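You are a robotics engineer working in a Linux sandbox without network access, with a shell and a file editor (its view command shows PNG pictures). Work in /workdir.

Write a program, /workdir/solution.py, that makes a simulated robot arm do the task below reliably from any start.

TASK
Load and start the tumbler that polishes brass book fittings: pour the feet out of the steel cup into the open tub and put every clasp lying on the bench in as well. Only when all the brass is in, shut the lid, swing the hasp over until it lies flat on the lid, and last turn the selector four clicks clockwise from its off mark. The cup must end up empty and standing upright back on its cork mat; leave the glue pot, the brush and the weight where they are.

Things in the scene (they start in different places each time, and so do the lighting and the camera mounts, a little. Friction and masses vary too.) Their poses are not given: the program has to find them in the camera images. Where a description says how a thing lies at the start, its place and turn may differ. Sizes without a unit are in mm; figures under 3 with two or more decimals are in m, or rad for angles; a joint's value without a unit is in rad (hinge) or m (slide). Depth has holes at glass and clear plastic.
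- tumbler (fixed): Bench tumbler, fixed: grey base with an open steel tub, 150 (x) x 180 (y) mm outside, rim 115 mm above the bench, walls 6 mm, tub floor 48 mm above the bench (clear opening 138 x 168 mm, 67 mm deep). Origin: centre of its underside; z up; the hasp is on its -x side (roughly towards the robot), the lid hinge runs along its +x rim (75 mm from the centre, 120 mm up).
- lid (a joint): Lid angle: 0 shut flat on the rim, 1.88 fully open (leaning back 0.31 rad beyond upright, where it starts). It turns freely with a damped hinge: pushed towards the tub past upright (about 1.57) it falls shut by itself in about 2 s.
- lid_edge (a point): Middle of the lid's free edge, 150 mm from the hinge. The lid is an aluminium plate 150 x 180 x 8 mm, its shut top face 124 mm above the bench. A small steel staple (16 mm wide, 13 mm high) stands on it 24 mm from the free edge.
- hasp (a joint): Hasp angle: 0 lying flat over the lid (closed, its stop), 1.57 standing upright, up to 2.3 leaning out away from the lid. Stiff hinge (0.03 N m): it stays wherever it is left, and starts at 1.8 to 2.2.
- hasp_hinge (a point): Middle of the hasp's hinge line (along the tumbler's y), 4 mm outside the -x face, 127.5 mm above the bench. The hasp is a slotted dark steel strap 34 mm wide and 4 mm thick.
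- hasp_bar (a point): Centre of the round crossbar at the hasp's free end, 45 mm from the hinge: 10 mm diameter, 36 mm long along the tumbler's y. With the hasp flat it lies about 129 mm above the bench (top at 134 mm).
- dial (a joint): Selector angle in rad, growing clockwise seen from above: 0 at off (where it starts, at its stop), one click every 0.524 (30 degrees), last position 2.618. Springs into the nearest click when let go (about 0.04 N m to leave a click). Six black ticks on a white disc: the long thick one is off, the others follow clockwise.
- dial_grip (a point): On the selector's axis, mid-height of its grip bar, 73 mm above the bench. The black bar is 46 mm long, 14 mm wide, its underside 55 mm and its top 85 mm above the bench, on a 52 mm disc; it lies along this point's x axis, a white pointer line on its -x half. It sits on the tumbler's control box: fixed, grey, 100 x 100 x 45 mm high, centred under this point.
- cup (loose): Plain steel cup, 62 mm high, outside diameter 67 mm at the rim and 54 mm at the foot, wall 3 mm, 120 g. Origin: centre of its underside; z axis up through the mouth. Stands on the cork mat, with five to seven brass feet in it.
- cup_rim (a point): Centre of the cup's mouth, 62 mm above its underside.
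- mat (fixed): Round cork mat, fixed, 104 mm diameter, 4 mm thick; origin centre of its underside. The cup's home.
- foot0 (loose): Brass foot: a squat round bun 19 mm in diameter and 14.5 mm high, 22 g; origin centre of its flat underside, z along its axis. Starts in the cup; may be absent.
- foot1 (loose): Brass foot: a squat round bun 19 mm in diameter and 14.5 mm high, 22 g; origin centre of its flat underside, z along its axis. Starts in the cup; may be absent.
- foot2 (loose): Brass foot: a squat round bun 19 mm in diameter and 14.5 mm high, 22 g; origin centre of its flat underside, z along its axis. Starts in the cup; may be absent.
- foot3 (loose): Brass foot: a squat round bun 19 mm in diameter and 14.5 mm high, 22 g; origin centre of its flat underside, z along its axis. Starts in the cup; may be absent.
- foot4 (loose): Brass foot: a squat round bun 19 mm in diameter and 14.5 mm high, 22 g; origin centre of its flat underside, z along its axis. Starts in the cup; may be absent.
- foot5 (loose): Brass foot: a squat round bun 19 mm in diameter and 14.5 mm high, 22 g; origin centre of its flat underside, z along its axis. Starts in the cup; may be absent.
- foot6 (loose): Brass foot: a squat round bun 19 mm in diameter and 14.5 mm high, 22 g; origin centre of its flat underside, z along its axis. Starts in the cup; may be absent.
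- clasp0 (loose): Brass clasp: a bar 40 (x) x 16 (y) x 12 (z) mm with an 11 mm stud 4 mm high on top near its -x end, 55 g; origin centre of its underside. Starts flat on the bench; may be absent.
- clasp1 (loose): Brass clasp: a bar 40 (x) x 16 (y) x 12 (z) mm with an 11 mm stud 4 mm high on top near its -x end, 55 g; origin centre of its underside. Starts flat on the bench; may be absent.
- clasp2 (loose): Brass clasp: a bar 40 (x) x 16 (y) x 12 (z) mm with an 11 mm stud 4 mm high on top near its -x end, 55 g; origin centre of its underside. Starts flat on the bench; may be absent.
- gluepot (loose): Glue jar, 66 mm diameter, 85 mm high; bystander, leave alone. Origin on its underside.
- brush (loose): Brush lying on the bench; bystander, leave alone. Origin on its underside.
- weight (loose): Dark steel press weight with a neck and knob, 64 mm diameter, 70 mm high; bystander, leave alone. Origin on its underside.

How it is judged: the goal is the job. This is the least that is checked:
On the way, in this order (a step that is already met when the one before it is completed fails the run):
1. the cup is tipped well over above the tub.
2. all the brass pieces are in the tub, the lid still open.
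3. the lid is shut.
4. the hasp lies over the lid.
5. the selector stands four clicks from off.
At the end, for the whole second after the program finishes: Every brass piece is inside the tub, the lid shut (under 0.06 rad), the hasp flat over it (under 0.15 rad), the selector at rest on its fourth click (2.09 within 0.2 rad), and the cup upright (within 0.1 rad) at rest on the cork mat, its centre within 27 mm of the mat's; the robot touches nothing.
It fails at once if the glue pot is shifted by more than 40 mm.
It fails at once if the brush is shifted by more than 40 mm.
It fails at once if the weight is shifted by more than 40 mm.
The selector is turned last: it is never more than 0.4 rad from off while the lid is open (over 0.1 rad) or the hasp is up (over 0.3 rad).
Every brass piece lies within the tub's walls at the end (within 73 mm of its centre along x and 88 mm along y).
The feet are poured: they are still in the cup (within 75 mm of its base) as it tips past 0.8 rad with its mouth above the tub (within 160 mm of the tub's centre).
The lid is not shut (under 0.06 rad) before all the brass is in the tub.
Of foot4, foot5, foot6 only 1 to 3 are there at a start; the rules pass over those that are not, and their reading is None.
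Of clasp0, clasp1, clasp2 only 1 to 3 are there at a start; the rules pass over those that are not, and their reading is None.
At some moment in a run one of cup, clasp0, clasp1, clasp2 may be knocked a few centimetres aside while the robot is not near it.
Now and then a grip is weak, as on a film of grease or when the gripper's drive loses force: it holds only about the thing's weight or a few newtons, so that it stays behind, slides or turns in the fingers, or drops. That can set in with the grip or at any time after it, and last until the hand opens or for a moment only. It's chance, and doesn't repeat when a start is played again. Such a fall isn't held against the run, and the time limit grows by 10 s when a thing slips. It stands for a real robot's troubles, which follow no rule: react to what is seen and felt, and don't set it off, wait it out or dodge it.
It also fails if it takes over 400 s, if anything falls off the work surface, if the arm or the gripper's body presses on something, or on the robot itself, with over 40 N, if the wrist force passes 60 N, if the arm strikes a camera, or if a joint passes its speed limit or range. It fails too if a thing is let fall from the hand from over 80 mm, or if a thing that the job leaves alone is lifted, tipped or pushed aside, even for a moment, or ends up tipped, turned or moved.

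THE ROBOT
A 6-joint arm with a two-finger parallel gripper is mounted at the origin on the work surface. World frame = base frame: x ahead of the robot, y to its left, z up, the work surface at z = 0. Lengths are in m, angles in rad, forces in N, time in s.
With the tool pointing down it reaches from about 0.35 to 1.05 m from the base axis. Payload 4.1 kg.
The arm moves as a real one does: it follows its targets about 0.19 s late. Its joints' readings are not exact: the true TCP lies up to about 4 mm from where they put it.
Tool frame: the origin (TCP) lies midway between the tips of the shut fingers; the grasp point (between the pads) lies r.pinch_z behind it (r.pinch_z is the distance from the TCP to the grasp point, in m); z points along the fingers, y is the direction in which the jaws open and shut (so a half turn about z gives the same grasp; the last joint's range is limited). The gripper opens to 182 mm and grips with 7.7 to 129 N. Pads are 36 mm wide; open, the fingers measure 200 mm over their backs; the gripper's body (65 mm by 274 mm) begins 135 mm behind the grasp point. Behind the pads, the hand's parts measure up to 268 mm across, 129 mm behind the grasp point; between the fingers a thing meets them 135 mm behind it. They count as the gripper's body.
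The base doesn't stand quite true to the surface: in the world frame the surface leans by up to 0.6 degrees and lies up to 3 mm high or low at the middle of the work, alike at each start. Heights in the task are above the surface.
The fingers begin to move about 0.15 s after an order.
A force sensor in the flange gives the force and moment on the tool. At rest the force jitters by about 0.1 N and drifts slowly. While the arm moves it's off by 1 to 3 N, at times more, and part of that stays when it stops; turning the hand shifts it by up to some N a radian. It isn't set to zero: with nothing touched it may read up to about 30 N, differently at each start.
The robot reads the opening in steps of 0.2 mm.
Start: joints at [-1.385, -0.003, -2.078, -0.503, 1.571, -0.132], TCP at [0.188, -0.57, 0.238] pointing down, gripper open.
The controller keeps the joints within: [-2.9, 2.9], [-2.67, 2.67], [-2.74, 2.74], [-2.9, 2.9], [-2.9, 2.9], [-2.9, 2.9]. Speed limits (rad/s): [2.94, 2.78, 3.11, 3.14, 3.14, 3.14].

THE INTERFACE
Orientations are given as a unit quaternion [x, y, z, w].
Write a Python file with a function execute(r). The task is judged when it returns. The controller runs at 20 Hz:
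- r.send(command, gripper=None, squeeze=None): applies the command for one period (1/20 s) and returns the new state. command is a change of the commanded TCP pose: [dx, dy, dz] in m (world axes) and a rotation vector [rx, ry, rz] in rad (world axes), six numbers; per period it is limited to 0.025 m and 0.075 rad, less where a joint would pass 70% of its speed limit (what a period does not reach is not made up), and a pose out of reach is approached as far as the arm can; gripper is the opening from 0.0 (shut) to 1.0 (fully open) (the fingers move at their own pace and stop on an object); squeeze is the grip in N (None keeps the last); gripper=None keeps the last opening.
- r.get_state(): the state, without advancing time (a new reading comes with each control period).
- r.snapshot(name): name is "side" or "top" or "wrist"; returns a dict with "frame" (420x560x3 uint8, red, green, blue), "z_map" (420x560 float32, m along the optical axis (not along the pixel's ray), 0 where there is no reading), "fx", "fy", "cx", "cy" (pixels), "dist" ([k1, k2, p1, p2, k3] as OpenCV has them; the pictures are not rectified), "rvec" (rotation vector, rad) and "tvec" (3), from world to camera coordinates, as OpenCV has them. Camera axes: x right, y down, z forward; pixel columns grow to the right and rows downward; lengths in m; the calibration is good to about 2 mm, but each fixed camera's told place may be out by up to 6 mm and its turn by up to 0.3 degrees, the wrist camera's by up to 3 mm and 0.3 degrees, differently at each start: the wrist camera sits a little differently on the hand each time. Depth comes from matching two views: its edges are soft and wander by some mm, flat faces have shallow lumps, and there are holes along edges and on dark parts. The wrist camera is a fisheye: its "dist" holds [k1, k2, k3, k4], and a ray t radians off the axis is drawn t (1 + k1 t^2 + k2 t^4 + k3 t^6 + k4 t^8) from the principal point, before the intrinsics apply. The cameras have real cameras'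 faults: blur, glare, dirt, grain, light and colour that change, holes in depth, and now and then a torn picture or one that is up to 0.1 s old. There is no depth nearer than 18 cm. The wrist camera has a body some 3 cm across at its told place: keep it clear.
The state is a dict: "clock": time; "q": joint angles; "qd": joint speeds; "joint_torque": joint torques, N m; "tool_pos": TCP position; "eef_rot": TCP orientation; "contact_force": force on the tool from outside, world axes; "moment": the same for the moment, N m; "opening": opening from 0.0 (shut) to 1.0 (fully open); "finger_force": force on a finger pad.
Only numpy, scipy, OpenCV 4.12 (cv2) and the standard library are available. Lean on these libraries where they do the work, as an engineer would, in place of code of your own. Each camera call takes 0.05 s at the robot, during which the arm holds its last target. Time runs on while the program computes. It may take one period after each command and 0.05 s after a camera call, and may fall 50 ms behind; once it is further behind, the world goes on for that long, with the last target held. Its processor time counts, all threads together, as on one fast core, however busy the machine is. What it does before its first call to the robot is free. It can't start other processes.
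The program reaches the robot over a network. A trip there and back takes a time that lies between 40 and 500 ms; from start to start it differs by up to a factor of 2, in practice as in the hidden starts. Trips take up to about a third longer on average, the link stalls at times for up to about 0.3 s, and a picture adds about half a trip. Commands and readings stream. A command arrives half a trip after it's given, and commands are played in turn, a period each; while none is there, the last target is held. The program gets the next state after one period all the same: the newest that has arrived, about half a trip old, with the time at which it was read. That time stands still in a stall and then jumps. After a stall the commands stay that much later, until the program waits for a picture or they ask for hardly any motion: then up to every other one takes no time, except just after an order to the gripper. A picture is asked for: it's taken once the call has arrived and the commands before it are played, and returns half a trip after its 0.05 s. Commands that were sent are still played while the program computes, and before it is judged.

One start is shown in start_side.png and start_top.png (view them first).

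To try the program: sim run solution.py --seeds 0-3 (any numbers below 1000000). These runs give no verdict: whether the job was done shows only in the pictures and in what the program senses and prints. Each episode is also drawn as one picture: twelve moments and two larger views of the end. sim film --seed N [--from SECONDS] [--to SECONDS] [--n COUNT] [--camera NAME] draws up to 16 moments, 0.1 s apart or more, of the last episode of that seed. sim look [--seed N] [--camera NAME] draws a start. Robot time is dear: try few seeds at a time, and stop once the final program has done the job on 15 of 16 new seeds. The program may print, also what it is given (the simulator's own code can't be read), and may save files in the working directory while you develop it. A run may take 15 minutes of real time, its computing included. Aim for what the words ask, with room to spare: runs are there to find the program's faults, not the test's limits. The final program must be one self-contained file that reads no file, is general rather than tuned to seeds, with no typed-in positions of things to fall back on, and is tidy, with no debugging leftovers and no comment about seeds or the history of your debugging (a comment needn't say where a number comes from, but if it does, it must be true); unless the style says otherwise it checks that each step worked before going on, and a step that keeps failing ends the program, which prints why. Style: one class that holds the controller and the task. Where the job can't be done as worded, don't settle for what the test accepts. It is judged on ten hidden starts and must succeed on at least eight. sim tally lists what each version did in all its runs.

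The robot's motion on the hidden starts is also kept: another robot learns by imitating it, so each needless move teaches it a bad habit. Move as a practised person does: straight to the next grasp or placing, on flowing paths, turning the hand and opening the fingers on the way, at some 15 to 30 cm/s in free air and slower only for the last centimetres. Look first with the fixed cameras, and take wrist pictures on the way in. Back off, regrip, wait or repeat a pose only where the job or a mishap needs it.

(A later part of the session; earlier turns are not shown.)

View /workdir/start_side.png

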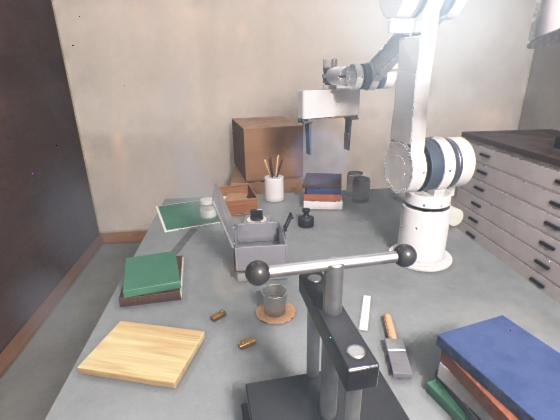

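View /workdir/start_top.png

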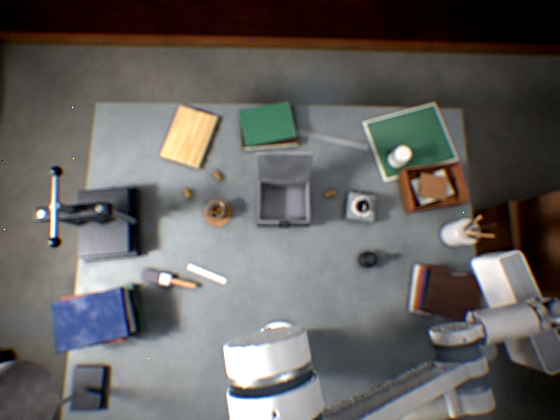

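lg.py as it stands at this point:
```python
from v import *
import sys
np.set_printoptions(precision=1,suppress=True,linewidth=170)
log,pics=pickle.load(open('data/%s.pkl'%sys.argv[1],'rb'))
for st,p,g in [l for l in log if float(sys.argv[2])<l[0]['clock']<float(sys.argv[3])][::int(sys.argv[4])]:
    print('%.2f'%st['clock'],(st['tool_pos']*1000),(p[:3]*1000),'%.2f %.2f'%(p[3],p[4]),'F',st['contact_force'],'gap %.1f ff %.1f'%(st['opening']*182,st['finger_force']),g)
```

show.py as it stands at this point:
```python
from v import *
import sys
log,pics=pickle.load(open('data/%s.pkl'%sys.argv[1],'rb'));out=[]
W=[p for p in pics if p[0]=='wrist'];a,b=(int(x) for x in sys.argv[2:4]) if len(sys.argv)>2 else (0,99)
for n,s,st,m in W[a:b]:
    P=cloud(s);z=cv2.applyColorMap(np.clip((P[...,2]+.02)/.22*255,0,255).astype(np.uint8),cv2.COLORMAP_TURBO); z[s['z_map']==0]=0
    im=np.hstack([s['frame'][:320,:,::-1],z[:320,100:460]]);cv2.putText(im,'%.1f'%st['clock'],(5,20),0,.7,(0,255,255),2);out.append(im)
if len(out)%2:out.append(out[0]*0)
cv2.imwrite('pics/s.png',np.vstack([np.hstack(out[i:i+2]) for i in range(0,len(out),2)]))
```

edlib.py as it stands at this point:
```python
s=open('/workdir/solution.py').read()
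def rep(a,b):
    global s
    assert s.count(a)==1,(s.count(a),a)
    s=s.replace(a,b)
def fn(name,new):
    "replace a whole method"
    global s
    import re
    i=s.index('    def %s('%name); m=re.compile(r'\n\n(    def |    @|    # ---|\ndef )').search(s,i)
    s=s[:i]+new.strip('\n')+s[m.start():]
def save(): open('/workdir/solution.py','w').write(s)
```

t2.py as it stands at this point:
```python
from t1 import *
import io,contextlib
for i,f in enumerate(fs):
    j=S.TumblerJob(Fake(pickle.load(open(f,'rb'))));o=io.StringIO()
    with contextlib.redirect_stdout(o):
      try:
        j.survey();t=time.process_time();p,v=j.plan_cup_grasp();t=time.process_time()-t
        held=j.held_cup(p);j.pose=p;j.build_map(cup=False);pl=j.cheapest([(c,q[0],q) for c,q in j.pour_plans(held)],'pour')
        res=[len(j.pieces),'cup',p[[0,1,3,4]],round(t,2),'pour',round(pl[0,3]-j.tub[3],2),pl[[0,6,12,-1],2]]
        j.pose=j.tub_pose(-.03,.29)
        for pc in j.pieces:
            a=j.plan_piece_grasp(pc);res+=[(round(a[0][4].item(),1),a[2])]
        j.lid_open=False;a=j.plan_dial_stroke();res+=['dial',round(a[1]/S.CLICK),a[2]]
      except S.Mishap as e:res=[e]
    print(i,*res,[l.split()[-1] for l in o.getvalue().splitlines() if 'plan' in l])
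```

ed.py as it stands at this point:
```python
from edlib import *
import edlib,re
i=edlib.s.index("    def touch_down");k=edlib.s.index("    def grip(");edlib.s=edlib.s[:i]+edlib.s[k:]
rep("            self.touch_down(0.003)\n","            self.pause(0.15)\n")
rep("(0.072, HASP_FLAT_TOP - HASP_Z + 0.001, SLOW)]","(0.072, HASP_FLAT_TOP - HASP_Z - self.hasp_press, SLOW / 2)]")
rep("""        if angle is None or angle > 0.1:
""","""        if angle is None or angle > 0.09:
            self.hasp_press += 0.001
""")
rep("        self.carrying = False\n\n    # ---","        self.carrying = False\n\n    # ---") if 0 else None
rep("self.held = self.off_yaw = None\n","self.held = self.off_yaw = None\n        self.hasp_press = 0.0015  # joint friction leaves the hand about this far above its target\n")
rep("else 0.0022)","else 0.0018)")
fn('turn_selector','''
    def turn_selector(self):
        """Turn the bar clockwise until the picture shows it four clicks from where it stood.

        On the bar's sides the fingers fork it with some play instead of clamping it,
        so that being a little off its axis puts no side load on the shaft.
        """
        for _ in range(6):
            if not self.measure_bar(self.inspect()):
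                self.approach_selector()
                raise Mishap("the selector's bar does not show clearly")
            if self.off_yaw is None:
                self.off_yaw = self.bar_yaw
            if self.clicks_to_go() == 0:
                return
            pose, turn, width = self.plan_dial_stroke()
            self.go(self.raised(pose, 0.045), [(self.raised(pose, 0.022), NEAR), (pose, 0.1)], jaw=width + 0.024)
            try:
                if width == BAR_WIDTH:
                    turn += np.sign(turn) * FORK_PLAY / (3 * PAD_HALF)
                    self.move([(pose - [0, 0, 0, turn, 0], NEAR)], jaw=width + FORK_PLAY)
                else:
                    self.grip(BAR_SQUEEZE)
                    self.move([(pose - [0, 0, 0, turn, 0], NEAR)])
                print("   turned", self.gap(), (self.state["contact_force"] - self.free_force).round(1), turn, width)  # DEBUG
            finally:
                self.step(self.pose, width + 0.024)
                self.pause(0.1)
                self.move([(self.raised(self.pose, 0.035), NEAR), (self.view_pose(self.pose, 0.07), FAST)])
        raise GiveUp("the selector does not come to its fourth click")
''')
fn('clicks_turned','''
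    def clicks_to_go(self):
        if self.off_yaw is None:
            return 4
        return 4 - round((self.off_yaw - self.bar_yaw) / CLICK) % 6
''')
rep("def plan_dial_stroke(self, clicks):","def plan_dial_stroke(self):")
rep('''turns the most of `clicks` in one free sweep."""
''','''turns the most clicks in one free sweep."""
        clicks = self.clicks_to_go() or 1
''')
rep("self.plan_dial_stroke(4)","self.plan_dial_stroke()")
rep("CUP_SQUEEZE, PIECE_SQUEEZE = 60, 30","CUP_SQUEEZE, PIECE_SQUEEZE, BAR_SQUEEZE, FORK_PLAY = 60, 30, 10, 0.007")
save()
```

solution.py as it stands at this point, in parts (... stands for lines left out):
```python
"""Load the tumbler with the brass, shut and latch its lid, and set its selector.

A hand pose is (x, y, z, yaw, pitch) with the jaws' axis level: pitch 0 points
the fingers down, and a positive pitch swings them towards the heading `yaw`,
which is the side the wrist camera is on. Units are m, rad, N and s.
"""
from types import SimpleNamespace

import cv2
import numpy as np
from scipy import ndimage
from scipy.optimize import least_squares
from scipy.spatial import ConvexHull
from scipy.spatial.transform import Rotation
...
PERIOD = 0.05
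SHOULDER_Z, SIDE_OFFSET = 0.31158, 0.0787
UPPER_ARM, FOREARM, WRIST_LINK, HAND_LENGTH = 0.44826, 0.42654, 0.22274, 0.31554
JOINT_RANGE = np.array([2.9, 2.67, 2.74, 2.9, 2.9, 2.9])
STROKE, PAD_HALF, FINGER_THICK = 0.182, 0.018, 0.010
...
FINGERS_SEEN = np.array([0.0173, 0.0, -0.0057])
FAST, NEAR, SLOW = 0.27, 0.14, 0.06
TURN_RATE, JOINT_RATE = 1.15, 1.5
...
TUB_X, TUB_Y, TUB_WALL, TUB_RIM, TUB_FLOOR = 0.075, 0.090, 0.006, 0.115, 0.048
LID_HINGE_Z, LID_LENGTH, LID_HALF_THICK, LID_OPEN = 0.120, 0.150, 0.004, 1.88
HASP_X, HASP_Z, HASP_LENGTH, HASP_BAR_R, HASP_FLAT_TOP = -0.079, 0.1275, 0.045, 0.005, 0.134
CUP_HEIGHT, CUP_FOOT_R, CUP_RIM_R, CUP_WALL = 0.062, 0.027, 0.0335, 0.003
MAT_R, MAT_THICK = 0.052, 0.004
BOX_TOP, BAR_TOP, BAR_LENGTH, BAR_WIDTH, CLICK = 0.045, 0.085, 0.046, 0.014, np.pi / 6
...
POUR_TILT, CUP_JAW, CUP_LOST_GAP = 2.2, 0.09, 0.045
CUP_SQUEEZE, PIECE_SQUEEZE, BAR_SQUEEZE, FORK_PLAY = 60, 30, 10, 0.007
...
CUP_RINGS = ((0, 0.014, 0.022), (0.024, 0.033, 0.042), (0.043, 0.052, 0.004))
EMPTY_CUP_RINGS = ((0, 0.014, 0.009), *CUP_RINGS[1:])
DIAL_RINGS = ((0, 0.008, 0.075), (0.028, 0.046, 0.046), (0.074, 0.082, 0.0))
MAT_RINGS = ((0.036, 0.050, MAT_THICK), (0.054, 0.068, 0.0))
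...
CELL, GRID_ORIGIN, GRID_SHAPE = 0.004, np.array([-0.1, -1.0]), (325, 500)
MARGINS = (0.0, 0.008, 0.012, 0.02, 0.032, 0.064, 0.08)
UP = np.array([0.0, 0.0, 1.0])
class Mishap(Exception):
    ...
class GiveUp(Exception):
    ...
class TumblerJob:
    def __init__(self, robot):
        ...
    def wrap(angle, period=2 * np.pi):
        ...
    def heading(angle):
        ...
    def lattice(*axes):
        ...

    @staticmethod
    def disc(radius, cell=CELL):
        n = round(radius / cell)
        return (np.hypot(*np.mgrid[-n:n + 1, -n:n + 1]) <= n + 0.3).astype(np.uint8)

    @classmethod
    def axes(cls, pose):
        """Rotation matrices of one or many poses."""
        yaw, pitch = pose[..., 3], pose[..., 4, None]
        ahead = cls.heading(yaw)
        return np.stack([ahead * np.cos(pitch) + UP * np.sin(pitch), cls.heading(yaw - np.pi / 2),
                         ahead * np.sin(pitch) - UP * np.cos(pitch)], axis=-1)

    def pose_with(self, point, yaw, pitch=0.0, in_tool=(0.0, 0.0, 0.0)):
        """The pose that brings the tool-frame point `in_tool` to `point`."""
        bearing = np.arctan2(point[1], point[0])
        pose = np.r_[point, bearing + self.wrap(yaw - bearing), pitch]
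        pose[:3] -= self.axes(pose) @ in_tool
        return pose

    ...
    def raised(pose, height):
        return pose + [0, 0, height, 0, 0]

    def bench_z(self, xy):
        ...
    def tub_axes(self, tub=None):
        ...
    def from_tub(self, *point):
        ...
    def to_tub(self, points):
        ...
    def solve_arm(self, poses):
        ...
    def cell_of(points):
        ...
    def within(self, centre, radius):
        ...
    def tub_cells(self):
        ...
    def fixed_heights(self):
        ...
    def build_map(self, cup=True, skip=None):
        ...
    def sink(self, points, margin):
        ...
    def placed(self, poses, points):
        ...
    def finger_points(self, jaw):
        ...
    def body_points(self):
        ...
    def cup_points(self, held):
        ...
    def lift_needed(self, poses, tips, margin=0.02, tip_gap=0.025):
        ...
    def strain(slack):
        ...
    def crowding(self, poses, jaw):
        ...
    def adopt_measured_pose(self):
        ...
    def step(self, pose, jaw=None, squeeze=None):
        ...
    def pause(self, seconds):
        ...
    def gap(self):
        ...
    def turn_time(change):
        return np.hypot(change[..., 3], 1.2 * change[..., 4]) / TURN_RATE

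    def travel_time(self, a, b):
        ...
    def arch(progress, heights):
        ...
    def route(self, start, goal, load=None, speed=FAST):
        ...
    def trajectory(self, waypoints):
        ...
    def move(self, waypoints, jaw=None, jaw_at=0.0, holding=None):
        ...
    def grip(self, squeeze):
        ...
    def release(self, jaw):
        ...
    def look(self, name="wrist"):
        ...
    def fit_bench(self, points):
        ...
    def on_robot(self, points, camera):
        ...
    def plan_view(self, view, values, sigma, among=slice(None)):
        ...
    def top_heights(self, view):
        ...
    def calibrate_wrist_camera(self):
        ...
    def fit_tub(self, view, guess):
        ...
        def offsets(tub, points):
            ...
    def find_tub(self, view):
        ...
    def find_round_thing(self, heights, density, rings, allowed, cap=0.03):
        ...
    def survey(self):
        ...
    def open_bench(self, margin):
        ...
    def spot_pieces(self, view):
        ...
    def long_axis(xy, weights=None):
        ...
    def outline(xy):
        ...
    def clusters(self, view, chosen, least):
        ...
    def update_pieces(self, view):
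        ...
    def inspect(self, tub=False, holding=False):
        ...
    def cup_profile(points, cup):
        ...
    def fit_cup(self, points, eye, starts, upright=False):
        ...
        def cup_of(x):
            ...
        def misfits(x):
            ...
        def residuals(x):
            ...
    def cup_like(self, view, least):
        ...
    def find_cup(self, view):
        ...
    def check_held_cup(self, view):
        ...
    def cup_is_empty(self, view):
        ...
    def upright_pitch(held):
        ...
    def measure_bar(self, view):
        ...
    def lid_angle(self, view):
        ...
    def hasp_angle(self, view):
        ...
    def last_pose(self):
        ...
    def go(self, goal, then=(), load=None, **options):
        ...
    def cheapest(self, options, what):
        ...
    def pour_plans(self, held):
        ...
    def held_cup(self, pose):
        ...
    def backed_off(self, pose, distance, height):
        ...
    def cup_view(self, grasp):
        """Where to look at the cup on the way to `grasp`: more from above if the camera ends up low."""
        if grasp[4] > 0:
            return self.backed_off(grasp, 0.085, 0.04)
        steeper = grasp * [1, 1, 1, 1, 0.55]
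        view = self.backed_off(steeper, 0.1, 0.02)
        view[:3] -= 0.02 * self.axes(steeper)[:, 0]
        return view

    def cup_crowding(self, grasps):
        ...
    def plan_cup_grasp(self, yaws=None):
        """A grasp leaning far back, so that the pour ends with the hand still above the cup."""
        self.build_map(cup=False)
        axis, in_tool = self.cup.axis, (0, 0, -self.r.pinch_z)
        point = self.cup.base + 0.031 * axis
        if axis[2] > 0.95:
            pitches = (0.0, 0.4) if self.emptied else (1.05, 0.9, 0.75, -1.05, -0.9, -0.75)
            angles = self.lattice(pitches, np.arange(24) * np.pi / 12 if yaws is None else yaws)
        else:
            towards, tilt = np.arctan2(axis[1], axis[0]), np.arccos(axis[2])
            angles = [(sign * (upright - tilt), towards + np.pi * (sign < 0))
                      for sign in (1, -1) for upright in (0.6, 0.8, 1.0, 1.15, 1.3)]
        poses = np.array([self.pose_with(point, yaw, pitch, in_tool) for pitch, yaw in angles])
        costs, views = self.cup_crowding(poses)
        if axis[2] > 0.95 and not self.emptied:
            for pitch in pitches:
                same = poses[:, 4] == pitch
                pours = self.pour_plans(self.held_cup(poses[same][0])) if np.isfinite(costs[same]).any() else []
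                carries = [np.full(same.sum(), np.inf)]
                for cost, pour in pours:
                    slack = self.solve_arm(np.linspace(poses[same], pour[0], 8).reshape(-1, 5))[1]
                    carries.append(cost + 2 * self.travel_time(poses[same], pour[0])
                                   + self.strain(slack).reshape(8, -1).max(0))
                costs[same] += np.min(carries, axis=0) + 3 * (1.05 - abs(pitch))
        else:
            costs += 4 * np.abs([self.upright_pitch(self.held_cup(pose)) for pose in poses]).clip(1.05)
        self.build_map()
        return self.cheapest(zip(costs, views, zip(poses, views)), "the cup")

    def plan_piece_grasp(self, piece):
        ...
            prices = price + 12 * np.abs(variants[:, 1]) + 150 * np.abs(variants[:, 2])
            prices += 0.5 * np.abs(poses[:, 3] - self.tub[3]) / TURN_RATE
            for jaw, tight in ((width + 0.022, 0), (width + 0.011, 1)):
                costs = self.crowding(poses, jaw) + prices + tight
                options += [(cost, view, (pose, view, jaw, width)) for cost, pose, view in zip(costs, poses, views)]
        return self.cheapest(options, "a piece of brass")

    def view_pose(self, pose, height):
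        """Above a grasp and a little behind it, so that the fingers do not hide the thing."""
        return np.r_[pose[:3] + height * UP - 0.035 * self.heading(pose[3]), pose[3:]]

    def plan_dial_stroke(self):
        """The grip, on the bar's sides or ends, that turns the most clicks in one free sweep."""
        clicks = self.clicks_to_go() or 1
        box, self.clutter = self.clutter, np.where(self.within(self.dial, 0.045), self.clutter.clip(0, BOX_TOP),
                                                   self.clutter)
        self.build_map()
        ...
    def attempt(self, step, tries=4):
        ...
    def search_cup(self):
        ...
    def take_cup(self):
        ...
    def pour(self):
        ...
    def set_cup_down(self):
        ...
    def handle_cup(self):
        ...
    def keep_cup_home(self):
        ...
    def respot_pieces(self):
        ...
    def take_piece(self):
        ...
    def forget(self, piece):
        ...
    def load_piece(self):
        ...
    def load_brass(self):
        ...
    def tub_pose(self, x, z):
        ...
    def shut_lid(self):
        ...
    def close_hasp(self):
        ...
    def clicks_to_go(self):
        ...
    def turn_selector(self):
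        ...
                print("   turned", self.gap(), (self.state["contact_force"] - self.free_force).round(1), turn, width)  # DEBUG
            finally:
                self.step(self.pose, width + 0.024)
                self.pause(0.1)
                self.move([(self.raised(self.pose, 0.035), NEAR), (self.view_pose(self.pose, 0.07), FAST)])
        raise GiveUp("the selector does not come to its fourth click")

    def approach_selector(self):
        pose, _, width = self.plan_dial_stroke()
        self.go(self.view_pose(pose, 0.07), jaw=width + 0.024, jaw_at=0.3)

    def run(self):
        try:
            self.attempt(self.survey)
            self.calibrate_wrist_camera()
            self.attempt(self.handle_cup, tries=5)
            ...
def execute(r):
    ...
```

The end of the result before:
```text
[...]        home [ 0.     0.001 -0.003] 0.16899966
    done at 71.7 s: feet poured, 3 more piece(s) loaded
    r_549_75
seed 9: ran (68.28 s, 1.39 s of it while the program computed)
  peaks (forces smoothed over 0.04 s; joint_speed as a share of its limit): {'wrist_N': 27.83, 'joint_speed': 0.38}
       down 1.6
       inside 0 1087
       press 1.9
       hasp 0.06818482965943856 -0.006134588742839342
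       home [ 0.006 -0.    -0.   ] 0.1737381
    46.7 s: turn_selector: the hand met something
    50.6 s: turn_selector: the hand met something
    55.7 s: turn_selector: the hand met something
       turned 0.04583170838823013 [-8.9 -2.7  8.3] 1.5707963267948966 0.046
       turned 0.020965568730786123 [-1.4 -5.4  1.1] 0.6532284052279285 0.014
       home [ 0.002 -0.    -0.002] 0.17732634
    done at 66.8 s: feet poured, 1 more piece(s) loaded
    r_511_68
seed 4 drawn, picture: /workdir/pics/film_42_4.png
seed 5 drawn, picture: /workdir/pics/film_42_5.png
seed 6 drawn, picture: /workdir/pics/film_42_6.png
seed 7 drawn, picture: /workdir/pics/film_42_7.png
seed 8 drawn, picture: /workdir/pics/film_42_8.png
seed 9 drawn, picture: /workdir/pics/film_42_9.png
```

```bash
cd /workdir; sed -n '/^seed 9: /,/r_511/p' o.txt | tail -26; python3 lg.py r_511_68 43.5 47.5 2; python3 show.py r_511_68 9 20
```

View /workdir/pics/s.png

```text
       lid 0.44641752506322746 2.015675521847831 35.475
       lid 0.005288698383953383 2.009926654024892 36.0667
       lidz 0.12470833646480746
       press 1.9
       hasp 0.06818482965943856 -0.006134588742839342
       plan the selector 9.2
       home [ 0.006 -0.    -0.   ] 0.1737381
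       bar [0.4349 0.3864] 0.389 [0.0451 0.0146] 899
       plan the selector 7.3
    46.7 s: turn_selector: the hand met something
       bar [0.4347 0.3865] 0.392 [0.0444 0.0143] 832
       plan the selector 7.3
    50.6 s: turn_selector: the hand met something
       bar [0.434  0.3867] 0.401 [0.0436 0.0135] 831
       plan the selector 7.3
    55.7 s: turn_selector: the hand met something
       bar [0.434  0.3871] 0.407 [0.0445 0.0135] 844
       plan the selector 7.3
       turned 0.04583170838823013 [-8.9 -2.7  8.3] 1.5707963267948966 0.046
       bar [0.4343 0.3863] 1.978 [0.0439 0.0131] 774
       plan the selector 1.4
       turned 0.020965568730786123 [-1.4 -5.4  1.1] 0.6532284052279285 0.014
       bar [0.4338 0.3868] 1.495 [0.0448 0.0142] 822
       home [ 0.002 -0.    -0.002] 0.17732634
    done at 66.8 s: feet poured, 1 more piece(s) loaded
    r_511_68
43.57 [449.4 353.4 135.4] [447.9 357.2 132.7] 1.96 0.00 F [-8.6 -1.6 -6. ] gap 70.0 ff 0.0 None
43.63 [449.4 353.4 135.4] [443.6 367.  126.7] 1.96 0.00 F [-8.7 -1.6 -5.8] gap 70.0 ff 0.0 None
43.77 [449.5 353.4 135.4] [438.4 378.7 115.9] 1.96 0.00 F [-8.7 -1.5 -5.9] gap 70.0 ff 0.0 None
43.86 [449.4 354.1 135.2] [435.5 385.3 103.2] 1.96 0.00 F [-9.3 -2.  -5.5] gap 70.0 ff 0.0 None
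43.98 [447.6 359.4 132.9] [434.9 386.4  91.1] 1.96 0.00 F [-8.4 -3.  -4.8] gap 70.0 ff 0.0 None
44.07 [444.6 365.7 128.5] [434.9 386.4  81.2] 1.96 0.00 F [-8.2 -0.9 -4.5] gap 70.0 ff 0.0 None
44.17 [441.2 374.9 121.1] [434.9 386.4  74.9] 1.96 0.00 F [-9.4 -1.9 -5.2] gap 70.0 ff 0.0 None
44.27 [439.1 384.1 110.1] [434.9 386.4  72.4] 1.96 0.00 F [-9.4 -0.8 -6.3] gap 70.0 ff 0.0 None
44.38 [440.1 389.7  99.5] [434.9 386.4  72. ] 1.96 0.00 F [-8.6 -0.7 -4.5] gap 70.0 ff 0.0 0.0
44.46 [440.1 390.7  91.7] [434.9 386.4  72. ] 1.96 0.00 F [-9.8 -0.8 -4.5] gap 70.0 ff 0.0 None
44.58 [437.5 389.1  80.5] [434.9 386.4  72. ] 1.96 0.00 F [-9.2 -1.5 -4.7] gap 70.0 ff 0.0 None
44.68 [435.5 387.8  75. ] [434.9 386.4  72. ] 1.96 0.00 F [-8.5 -1.2 -5.9] gap 70.0 ff 0.0 None
44.73 [435.2 387.6  74.2] [434.9 386.4  72. ] 1.96 0.00 F [-8.2 -1.7 -5.6] gap 70.0 ff 0.0 None
44.88 [435.1 387.5  73.9] [434.9 386.4  72. ] 1.96 0.00 F [-8.1 -1.1 -4.9] gap 54.6 ff 0.0 None
44.96 [434.4 387.3  73.4] [434.9 386.4  72. ] 1.96 0.00 F [-27.1  -8.3  12.6] gap 46.6 ff 9.5 None
45.08 [434.1 387.   73.1] [434.9 386.4  72. ] 1.96 0.00 F [-24.   -5.6  15.1] gap 45.8 ff 10.0 None
45.17 [434.1 387.   73.1] [434.9 386.4  72. ] 1.96 0.00 F [-24.3  -5.5  15.3] gap 45.8 ff 10.0 None
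45.27 [434.1 387.   73.1] [434.9 386.4  72. ] 1.95 0.00 F [-24.2  -5.7  15.2] gap 45.8 ff 10.0 None
45.38 [434.1 387.   73.1] [434.9 386.4  72. ] 1.92 0.00 F [-24.1  -5.5  15.2] gap 45.8 ff 10.0 None
45.46 [434.1 387.   73.1] [434.9 386.4  72. ] 1.84 0.00 F [-24.   -5.7  15.4] gap 45.8 ff 10.0 None
45.55 [434.1 387.   73.1] [434.9 386.4  72. ] 1.92 0.00 F [-24.1  -5.4  15.1] gap 45.8 ff 10.0 None
45.66 [434.1 387.   73.1] [434.9 386.4  72. ] 1.95 0.00 F [-23.7  -5.5  15.7] gap 45.8 ff 10.0 None
45.77 [434.1 387.   73.1] [434.9 386.4  72. ] 1.96 0.00 F [-22.7  -5.3  14.7] gap 45.8 ff 10.0 None
45.88 [434.1 387.   73.1] [434.9 386.4  72. ] 1.96 0.00 F [-23.6  -5.3  14. ] gap 45.8 ff 10.0 None
45.98 [434.1 387.   73.1] [434.9 386.4  72.7] 1.96 0.00 F [-22.5  -5.7  14.7] gap 45.8 ff 10.0 None
46.08 [434.1 387.   73.1] [434.9 386.4  77.1] 1.96 0.00 F [-23.6  -5.7  14.2] gap 45.8 ff 10.0 None
46.17 [434.2 386.9  73.1] [435.  386.2  86.8] 1.96 0.00 F [-9.3 -1.  -5.1] gap 57.8 ff 0.0 None
46.27 [434.2 386.9  73.1] [436.1 383.5 100.8] 1.96 0.00 F [-9.3 -0.  -4.7] gap 68.3 ff 0.0 None
46.37 [434.2 386.9  73.1] [439.6 375.1 116.9] 1.96 0.00 F [-9.  -0.4 -5.1] gap 69.7 ff 0.0 None
46.48 [432.1 385.5  74.6] [444.2 363.8 131.3] 1.96 0.00 F [-8.7 -0.8 -6.5] gap 70.0 ff 0.0 None
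46.57 [429.7 383.9  80.7] [447.3 356.3 139.6] 1.96 0.00 F [-8.4 -1.  -5.3] gap 70.0 ff 0.0 None
46.67 [430.3 383.9  94.2] [448.1 354.1 141.9] 1.96 0.00 F [-9.9 -0.4 -6.5] gap 70.0 ff 0.0 None
46.74 [431.8 381.5 104.1] [448.2 354.  142. ] 1.96 0.00 F [-9.1  1.2 -5.8] gap 70.0 ff 0.0 None
47.40 [447.3 353.9 141.5] [448.2 354.  142. ] 1.96 0.00 F [-8.9 -0.7 -4.9] gap 70.0 ff 0.0 0.38461538461538464
```

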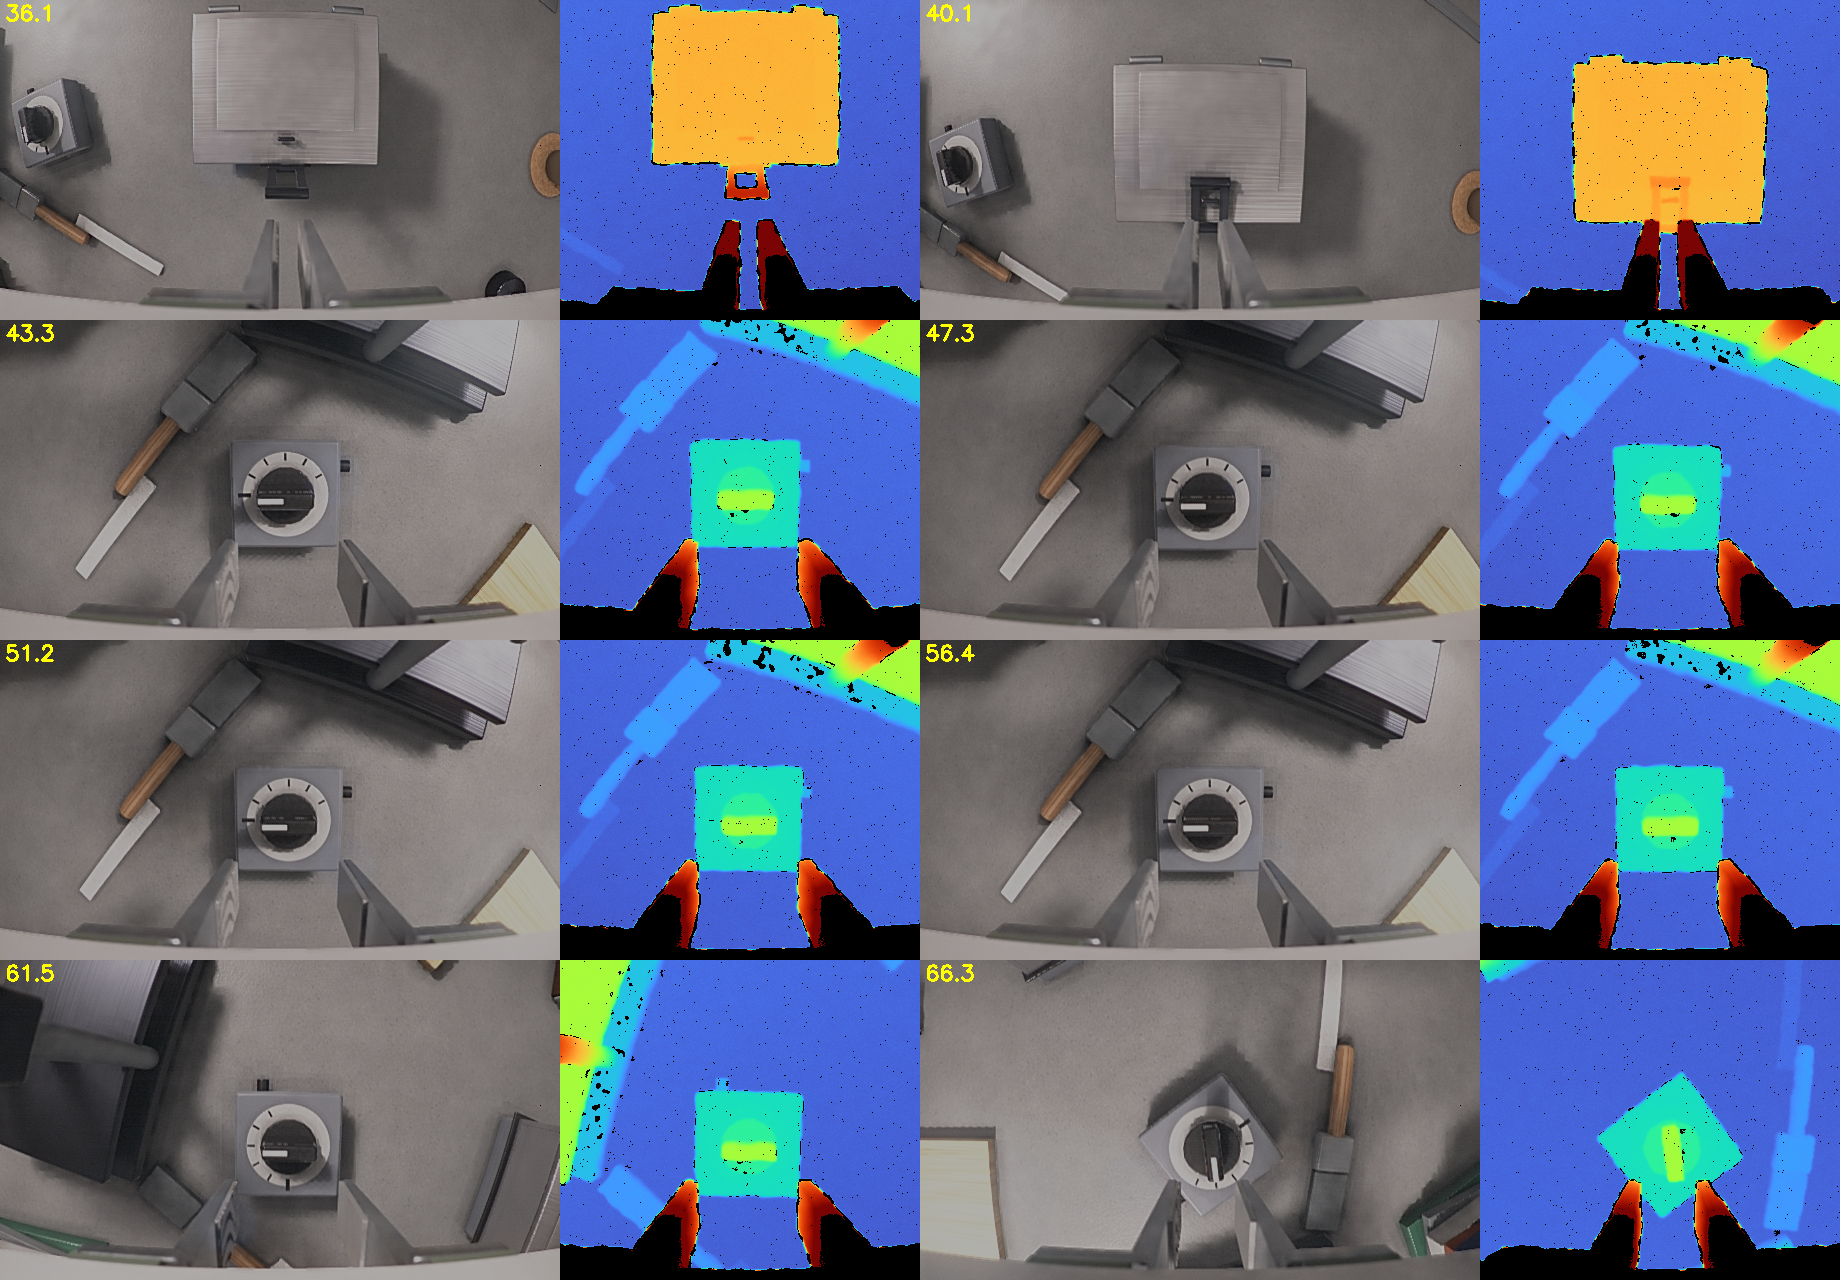

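```bash
cd /workdir; cat > ed.py <<'E'
from edlib import *
import edlib,re
rep('''A hand pose is (x, y, z, yaw, pitch) with the jaws' axis level: pitch 0 points
the fingers down, and a positive pitch swings them towards the heading `yaw`,
which is the side the wrist camera is on. Units are m, rad, N and s.''','''A hand pose is (x, y, z, yaw, pitch, roll). Pitch 0 points the fingers down, a
positive pitch swings them towards the heading `yaw`, which is the side the wrist
camera is on, and roll tilts the jaws' axis out of level. Units are m, rad, N and s.''')
fn('axes','''
    def axes(cls, pose):
        """Rotation matrices of one or many poses."""
        yaw, pitch, roll = pose[..., 3], pose[..., 4, None], pose[..., 5, None]
        ahead, across = cls.heading(yaw), cls.heading(yaw - np.pi / 2)
        pointing = ahead * np.sin(pitch) - UP * np.cos(pitch)
        return np.stack([ahead * np.cos(pitch) + UP * np.sin(pitch), across * np.cos(roll) + pointing * np.sin(roll),
                         pointing * np.cos(roll) - across * np.sin(roll)], axis=-1)
''')
rep("in_tool=(0.0, 0.0, 0.0)):","in_tool=(0.0, 0.0, 0.0), roll=0.0):")
rep("self.wrap(yaw - bearing), pitch]","self.wrap(yaw - bearing), pitch, roll]")
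rep("pose + [0, 0, height, 0, 0]","pose + [0, 0, height, 0, 0, 0]")
rep("np.hypot(change[..., 3], 1.2 * change[..., 4]) / TURN_RATE","np.linalg.norm(change[..., 3:] * [1, 1.2, 1.2], axis=-1) / TURN_RATE")
rep("[1, 1, 1, 1, 0.55]","[1, 1, 1, 1, 0.55, 1]")
rep("reshape(-1, 5)","reshape(-1, 6)")
fn('plan_dial_stroke','''
    def plan_dial_stroke(self):
        """Start and end pose of the longest free turn of the bar, leaning the hand if that makes room."""
        clicks = self.clicks_to_go() or 1
        with_bar = self.clutter
        self.clutter = np.where(self.within(self.dial, 0.05), with_bar.clip(0, BOX_TOP), with_bar)
        self.build_map()
        self.clutter, options = with_bar, []
        point = np.r_[self.dial[:2], self.bench_z(self.dial) + BAR_TOP - FORK_DEPTH / 2]
        for flip, roll, count in self.lattice((0, np.pi), (0, 0.13, -0.13, 0.26, -0.26), range(1, abs(clicks) + 1)):
            turn = np.sign(clicks) * (count * CLICK + FORK_PLAY / (3 * PAD_HALF))
            start = self.pose_with(point, self.bar_yaw + flip, 0.0, (0, 0, -FORK_DEPTH / 2), roll)
            sweep = np.linspace(start, start - [0, 0, 0, turn, 0, 0], 13)
            sweep[:, :3] = point + FORK_DEPTH / 2 * self.axes(sweep)[:, :, 2]
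            if np.abs(np.diff(self.solve_arm(sweep)[0], axis=0)).max() < 1:
                cost = self.crowding(sweep, BAR_JAW).max() + 5 * abs(roll)
                cost += 5 * (count < abs(clicks)) + abs(clicks) - count
                options.append((cost, self.raised(start, 0.06), sweep))
        self.build_map()
        return self.cheapest(options, "the selector")
''')
fn('turn_selector','''
    def turn_selector(self):
        """Turn the bar clockwise until the picture shows it four clicks from where it stood.

        The fingers fork the bar with some play instead of clamping it, so that being
        a little off its axis puts no side load on the shaft; the click takes up the play.
        """
        for _ in range(6):
            if not self.measure_bar(self.inspect()):
                self.approach_selector()
                raise Mishap("the selector's bar does not show clearly")
            if self.off_yaw is None:
                self.off_yaw = self.bar_yaw
            if self.clicks_to_go() == 0:
                return
            sweep = self.plan_dial_stroke()
            start, roll = sweep[0], abs(sweep[0, 5])
            self.go(self.raised(start, 0.045), [(self.raised(start, 0.022), NEAR), (start, 0.1)], jaw=BAR_JAW)
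            try:
                self.move([(pose, NEAR) for pose in sweep],
                          jaw=BAR_WIDTH / np.cos(roll) + FORK_DEPTH * np.tan(roll) + FORK_PLAY)
                print("   turned", self.gap(), (self.state["contact_force"] - self.free_force).round(1), sweep[[0, -1], 3:].round(2).tolist())  # DEBUG
            finally:
                self.move([(self.raised(self.pose, 0.035), NEAR), (self.view_pose(self.pose, 0.07), FAST)], jaw=BAR_JAW)
        raise GiveUp("the selector does not come to its fourth click")
''')
fn('approach_selector','''
    def approach_selector(self):
        self.go(self.view_pose(self.plan_dial_stroke()[0], 0.07), jaw=BAR_JAW, jaw_at=0.3)
''')
rep("CUP_SQUEEZE, PIECE_SQUEEZE, BAR_SQUEEZE, FORK_PLAY = 60, 30, 10, 0.007","CUP_SQUEEZE, PIECE_SQUEEZE = 60, 30\n# Forking the selector's bar: the opening on the way in, how deep, and the play left.\nBAR_JAW, FORK_DEPTH, FORK_PLAY = 0.04, 0.018, 0.007")
rep("self.hasp_press = 0.0015","self.hasp_press = 0.0023")
fn('view_pose','''
    def view_pose(self, pose, height):
        """Above a grasp and a little behind it, so that the fingers do not hide the thing."""
        return self.backed_off(pose, height, 0) - np.r_[0.035 * self.axes(pose)[:, 0], 0, 0, 0]
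''')
save()
E
python3 ed.py; sed -i "s/res+=\['dial',round(a\[1\]\/S.CLICK),a\[2\]\]/res+=['dial',round((a[0,3]-a[-1,3])\/S.CLICK),a[0,5]]/" t2.py; OMP_NUM_THREADS=1 python3 t2.py | sed 's/cup.*pour/ /'
```

```text
0 1   1.49 [0.154 0.16  0.171 0.147] (0.0, 0.038) dial 4 0.0 ['9.0', '4.0', '2.1', '1.4']
1 1   -1.49 [0.152 0.159 0.171 0.146] (0.0, 0.038) dial 4 0.0 ['10.8', '5.2', '2.2', '2.6']
2 3   1.49 [0.16  0.166 0.178 0.152] (0.0, 0.038) (0.0, 0.062) (0.0, 0.038) dial 4 0.0 ['8.5', '3.8', '2.2', '4.2', '2.2', '1.6']
3 3   -1.65 [0.147 0.16  0.177 0.146] (0.0, 0.038) (0.0, 0.038) (0.0, 0.062) dial 4 0.0 ['8.2', '3.0', '2.5', '2.1', '3.8', '1.7']
4 1   -1.49 [0.15  0.157 0.169 0.144] (0.0, 0.038) dial 4 -0.13 ['7.7', '4.1', '2.4', '7.0']
5 1   -1.49 [0.147 0.157 0.173 0.144] (0.0, 0.051000000000000004) dial 4 -0.26 ['6.9', '4.0', '4.4', '5.3']
6 2   -1.49 [0.155 0.165 0.181 0.152] (0.0, 0.038) (0.0, 0.062) dial 4 0.13 ['8.0', '4.8', '2.1', '5.6', '3.6']
7 2   1.49 [0.153 0.159 0.17  0.146] (0.0, 0.038) (0.0, 0.038) dial 4 0.0 ['9.5', '4.1', '3.1', '1.8', '1.4']
8 4   1.49 [0.155 0.16  0.171 0.147] (0.0, 0.038) (0.0, 0.038) (-0.2, 0.062) (0.0, 0.038) dial 4 0.0 ['10.3', '5.3', '6.4', '1.7', '7.2', '2.2', '1.7']
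9 4   -1.49 [0.153 0.16  0.172 0.147] (0.0, 0.062) (0.0, 0.062) (0.0, 0.027) (0.0, 0.062) dial 4 0.0 ['6.8', '3.9', '8.4', '4.2', '3.4', '6.0', '1.3']
10 1   -1.65 [0.147 0.16  0.177 0.145] (0.0, 0.038) dial 4 0.26 ['8.9', '4.4', '2.7', '3.4']
11 3   -1.65 [0.168 0.167 0.171 0.143] (0.0, 0.062) (-0.4, 0.051000000000000004) (0.0, 0.038) dial 4 0.26 ['9.4', '5.3', '4.6', '11.8', '2.5', '5.2']
12 4   -1.65 [0.156 0.162 0.174 0.149] (0.0, 0.062) (0.0, 0.038) (-0.4, 0.038) (-0.2, 0.062) dial 4 0.0 ['9.2', '5.1', '4.2', '1.6', '8.0', '7.2', '1.1']
13 3   1.49 [0.156 0.162 0.173 0.149] (0.0, 0.038) (0.0, 0.062) (0.0, 0.038) dial 4 0.0 ['8.5', '3.7', '2.2', '4.0', '1.8', '1.9']
14 3   -1.49 [0.153 0.163 0.179 0.15 ] (0.0, 0.038) (0.0, 0.038) (0.0, 0.062) dial 4 0.0 ['6.5', '3.8', '2.8', '2.7', '5.5', '2.6']
15 3   1.49 [0.155 0.16  0.172 0.147] (0.0, 0.038) (0.0, 0.038) (0.0, 0.038) dial 4 0.0 ['10.5', '4.5', '1.9', '2.0', '2.2', '1.3']
16 1   -1.49 [0.154 0.161 0.173 0.147] (0.0, 0.038) dial 4 0.0 ['8.3', '4.7', '2.3', '1.3']
17 2   1.49 [0.153 0.159 0.17  0.146] (0.0, 0.038) (0.0, 0.038) dial 4 0.0 ['8.2', '3.5', '2.2', '2.0', '1.4']
18 2   -1.49 [0.152 0.162 0.178 0.149] (0.0, 0.038) (0.0, 0.027) dial 4 0.0 ['6.7', '4.0', '2.2', '6.5', '1.3']
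19 3   -1.49 [0.152 0.159 0.171 0.146] (0.0, 0.038) (0.0, 0.038) (0.0, 0.062) dial 4 0.0 ['6.5', '3.9', '1.8', '2.7', '4.7', '3.3']
20 2   1.49 [0.148 0.154 0.165 0.141] (-0.4, 0.062) (0.0, 0.038) dial 4 0.0 ['9.1', '3.9', '9.4', '3.0', '1.3']
21 3   -1.65 [0.152 0.164 0.182 0.15 ] (0.0, 0.038) (0.0, 0.038) (0.0, 0.038) dial 4 0.0 ['8.2', '3.0', '3.7', '2.6', '2.3', '2.0']
22 3   1.29 [0.158 0.17  0.179 0.193] (0.0, 0.038) (0.0, 0.038) (0.0, 0.062) dial 4 0.0 ['11.7', '6.2', '2.4', '2.0', '4.2', '1.2']
23 3   -1.29 [0.154 0.165 0.169 0.168] (0.0, 0.038) (0.0, 0.038) (0.0, 0.038) dial 4 0.0 ['5.9', '3.7', '3.0', '1.7', '2.8', '1.7']
```

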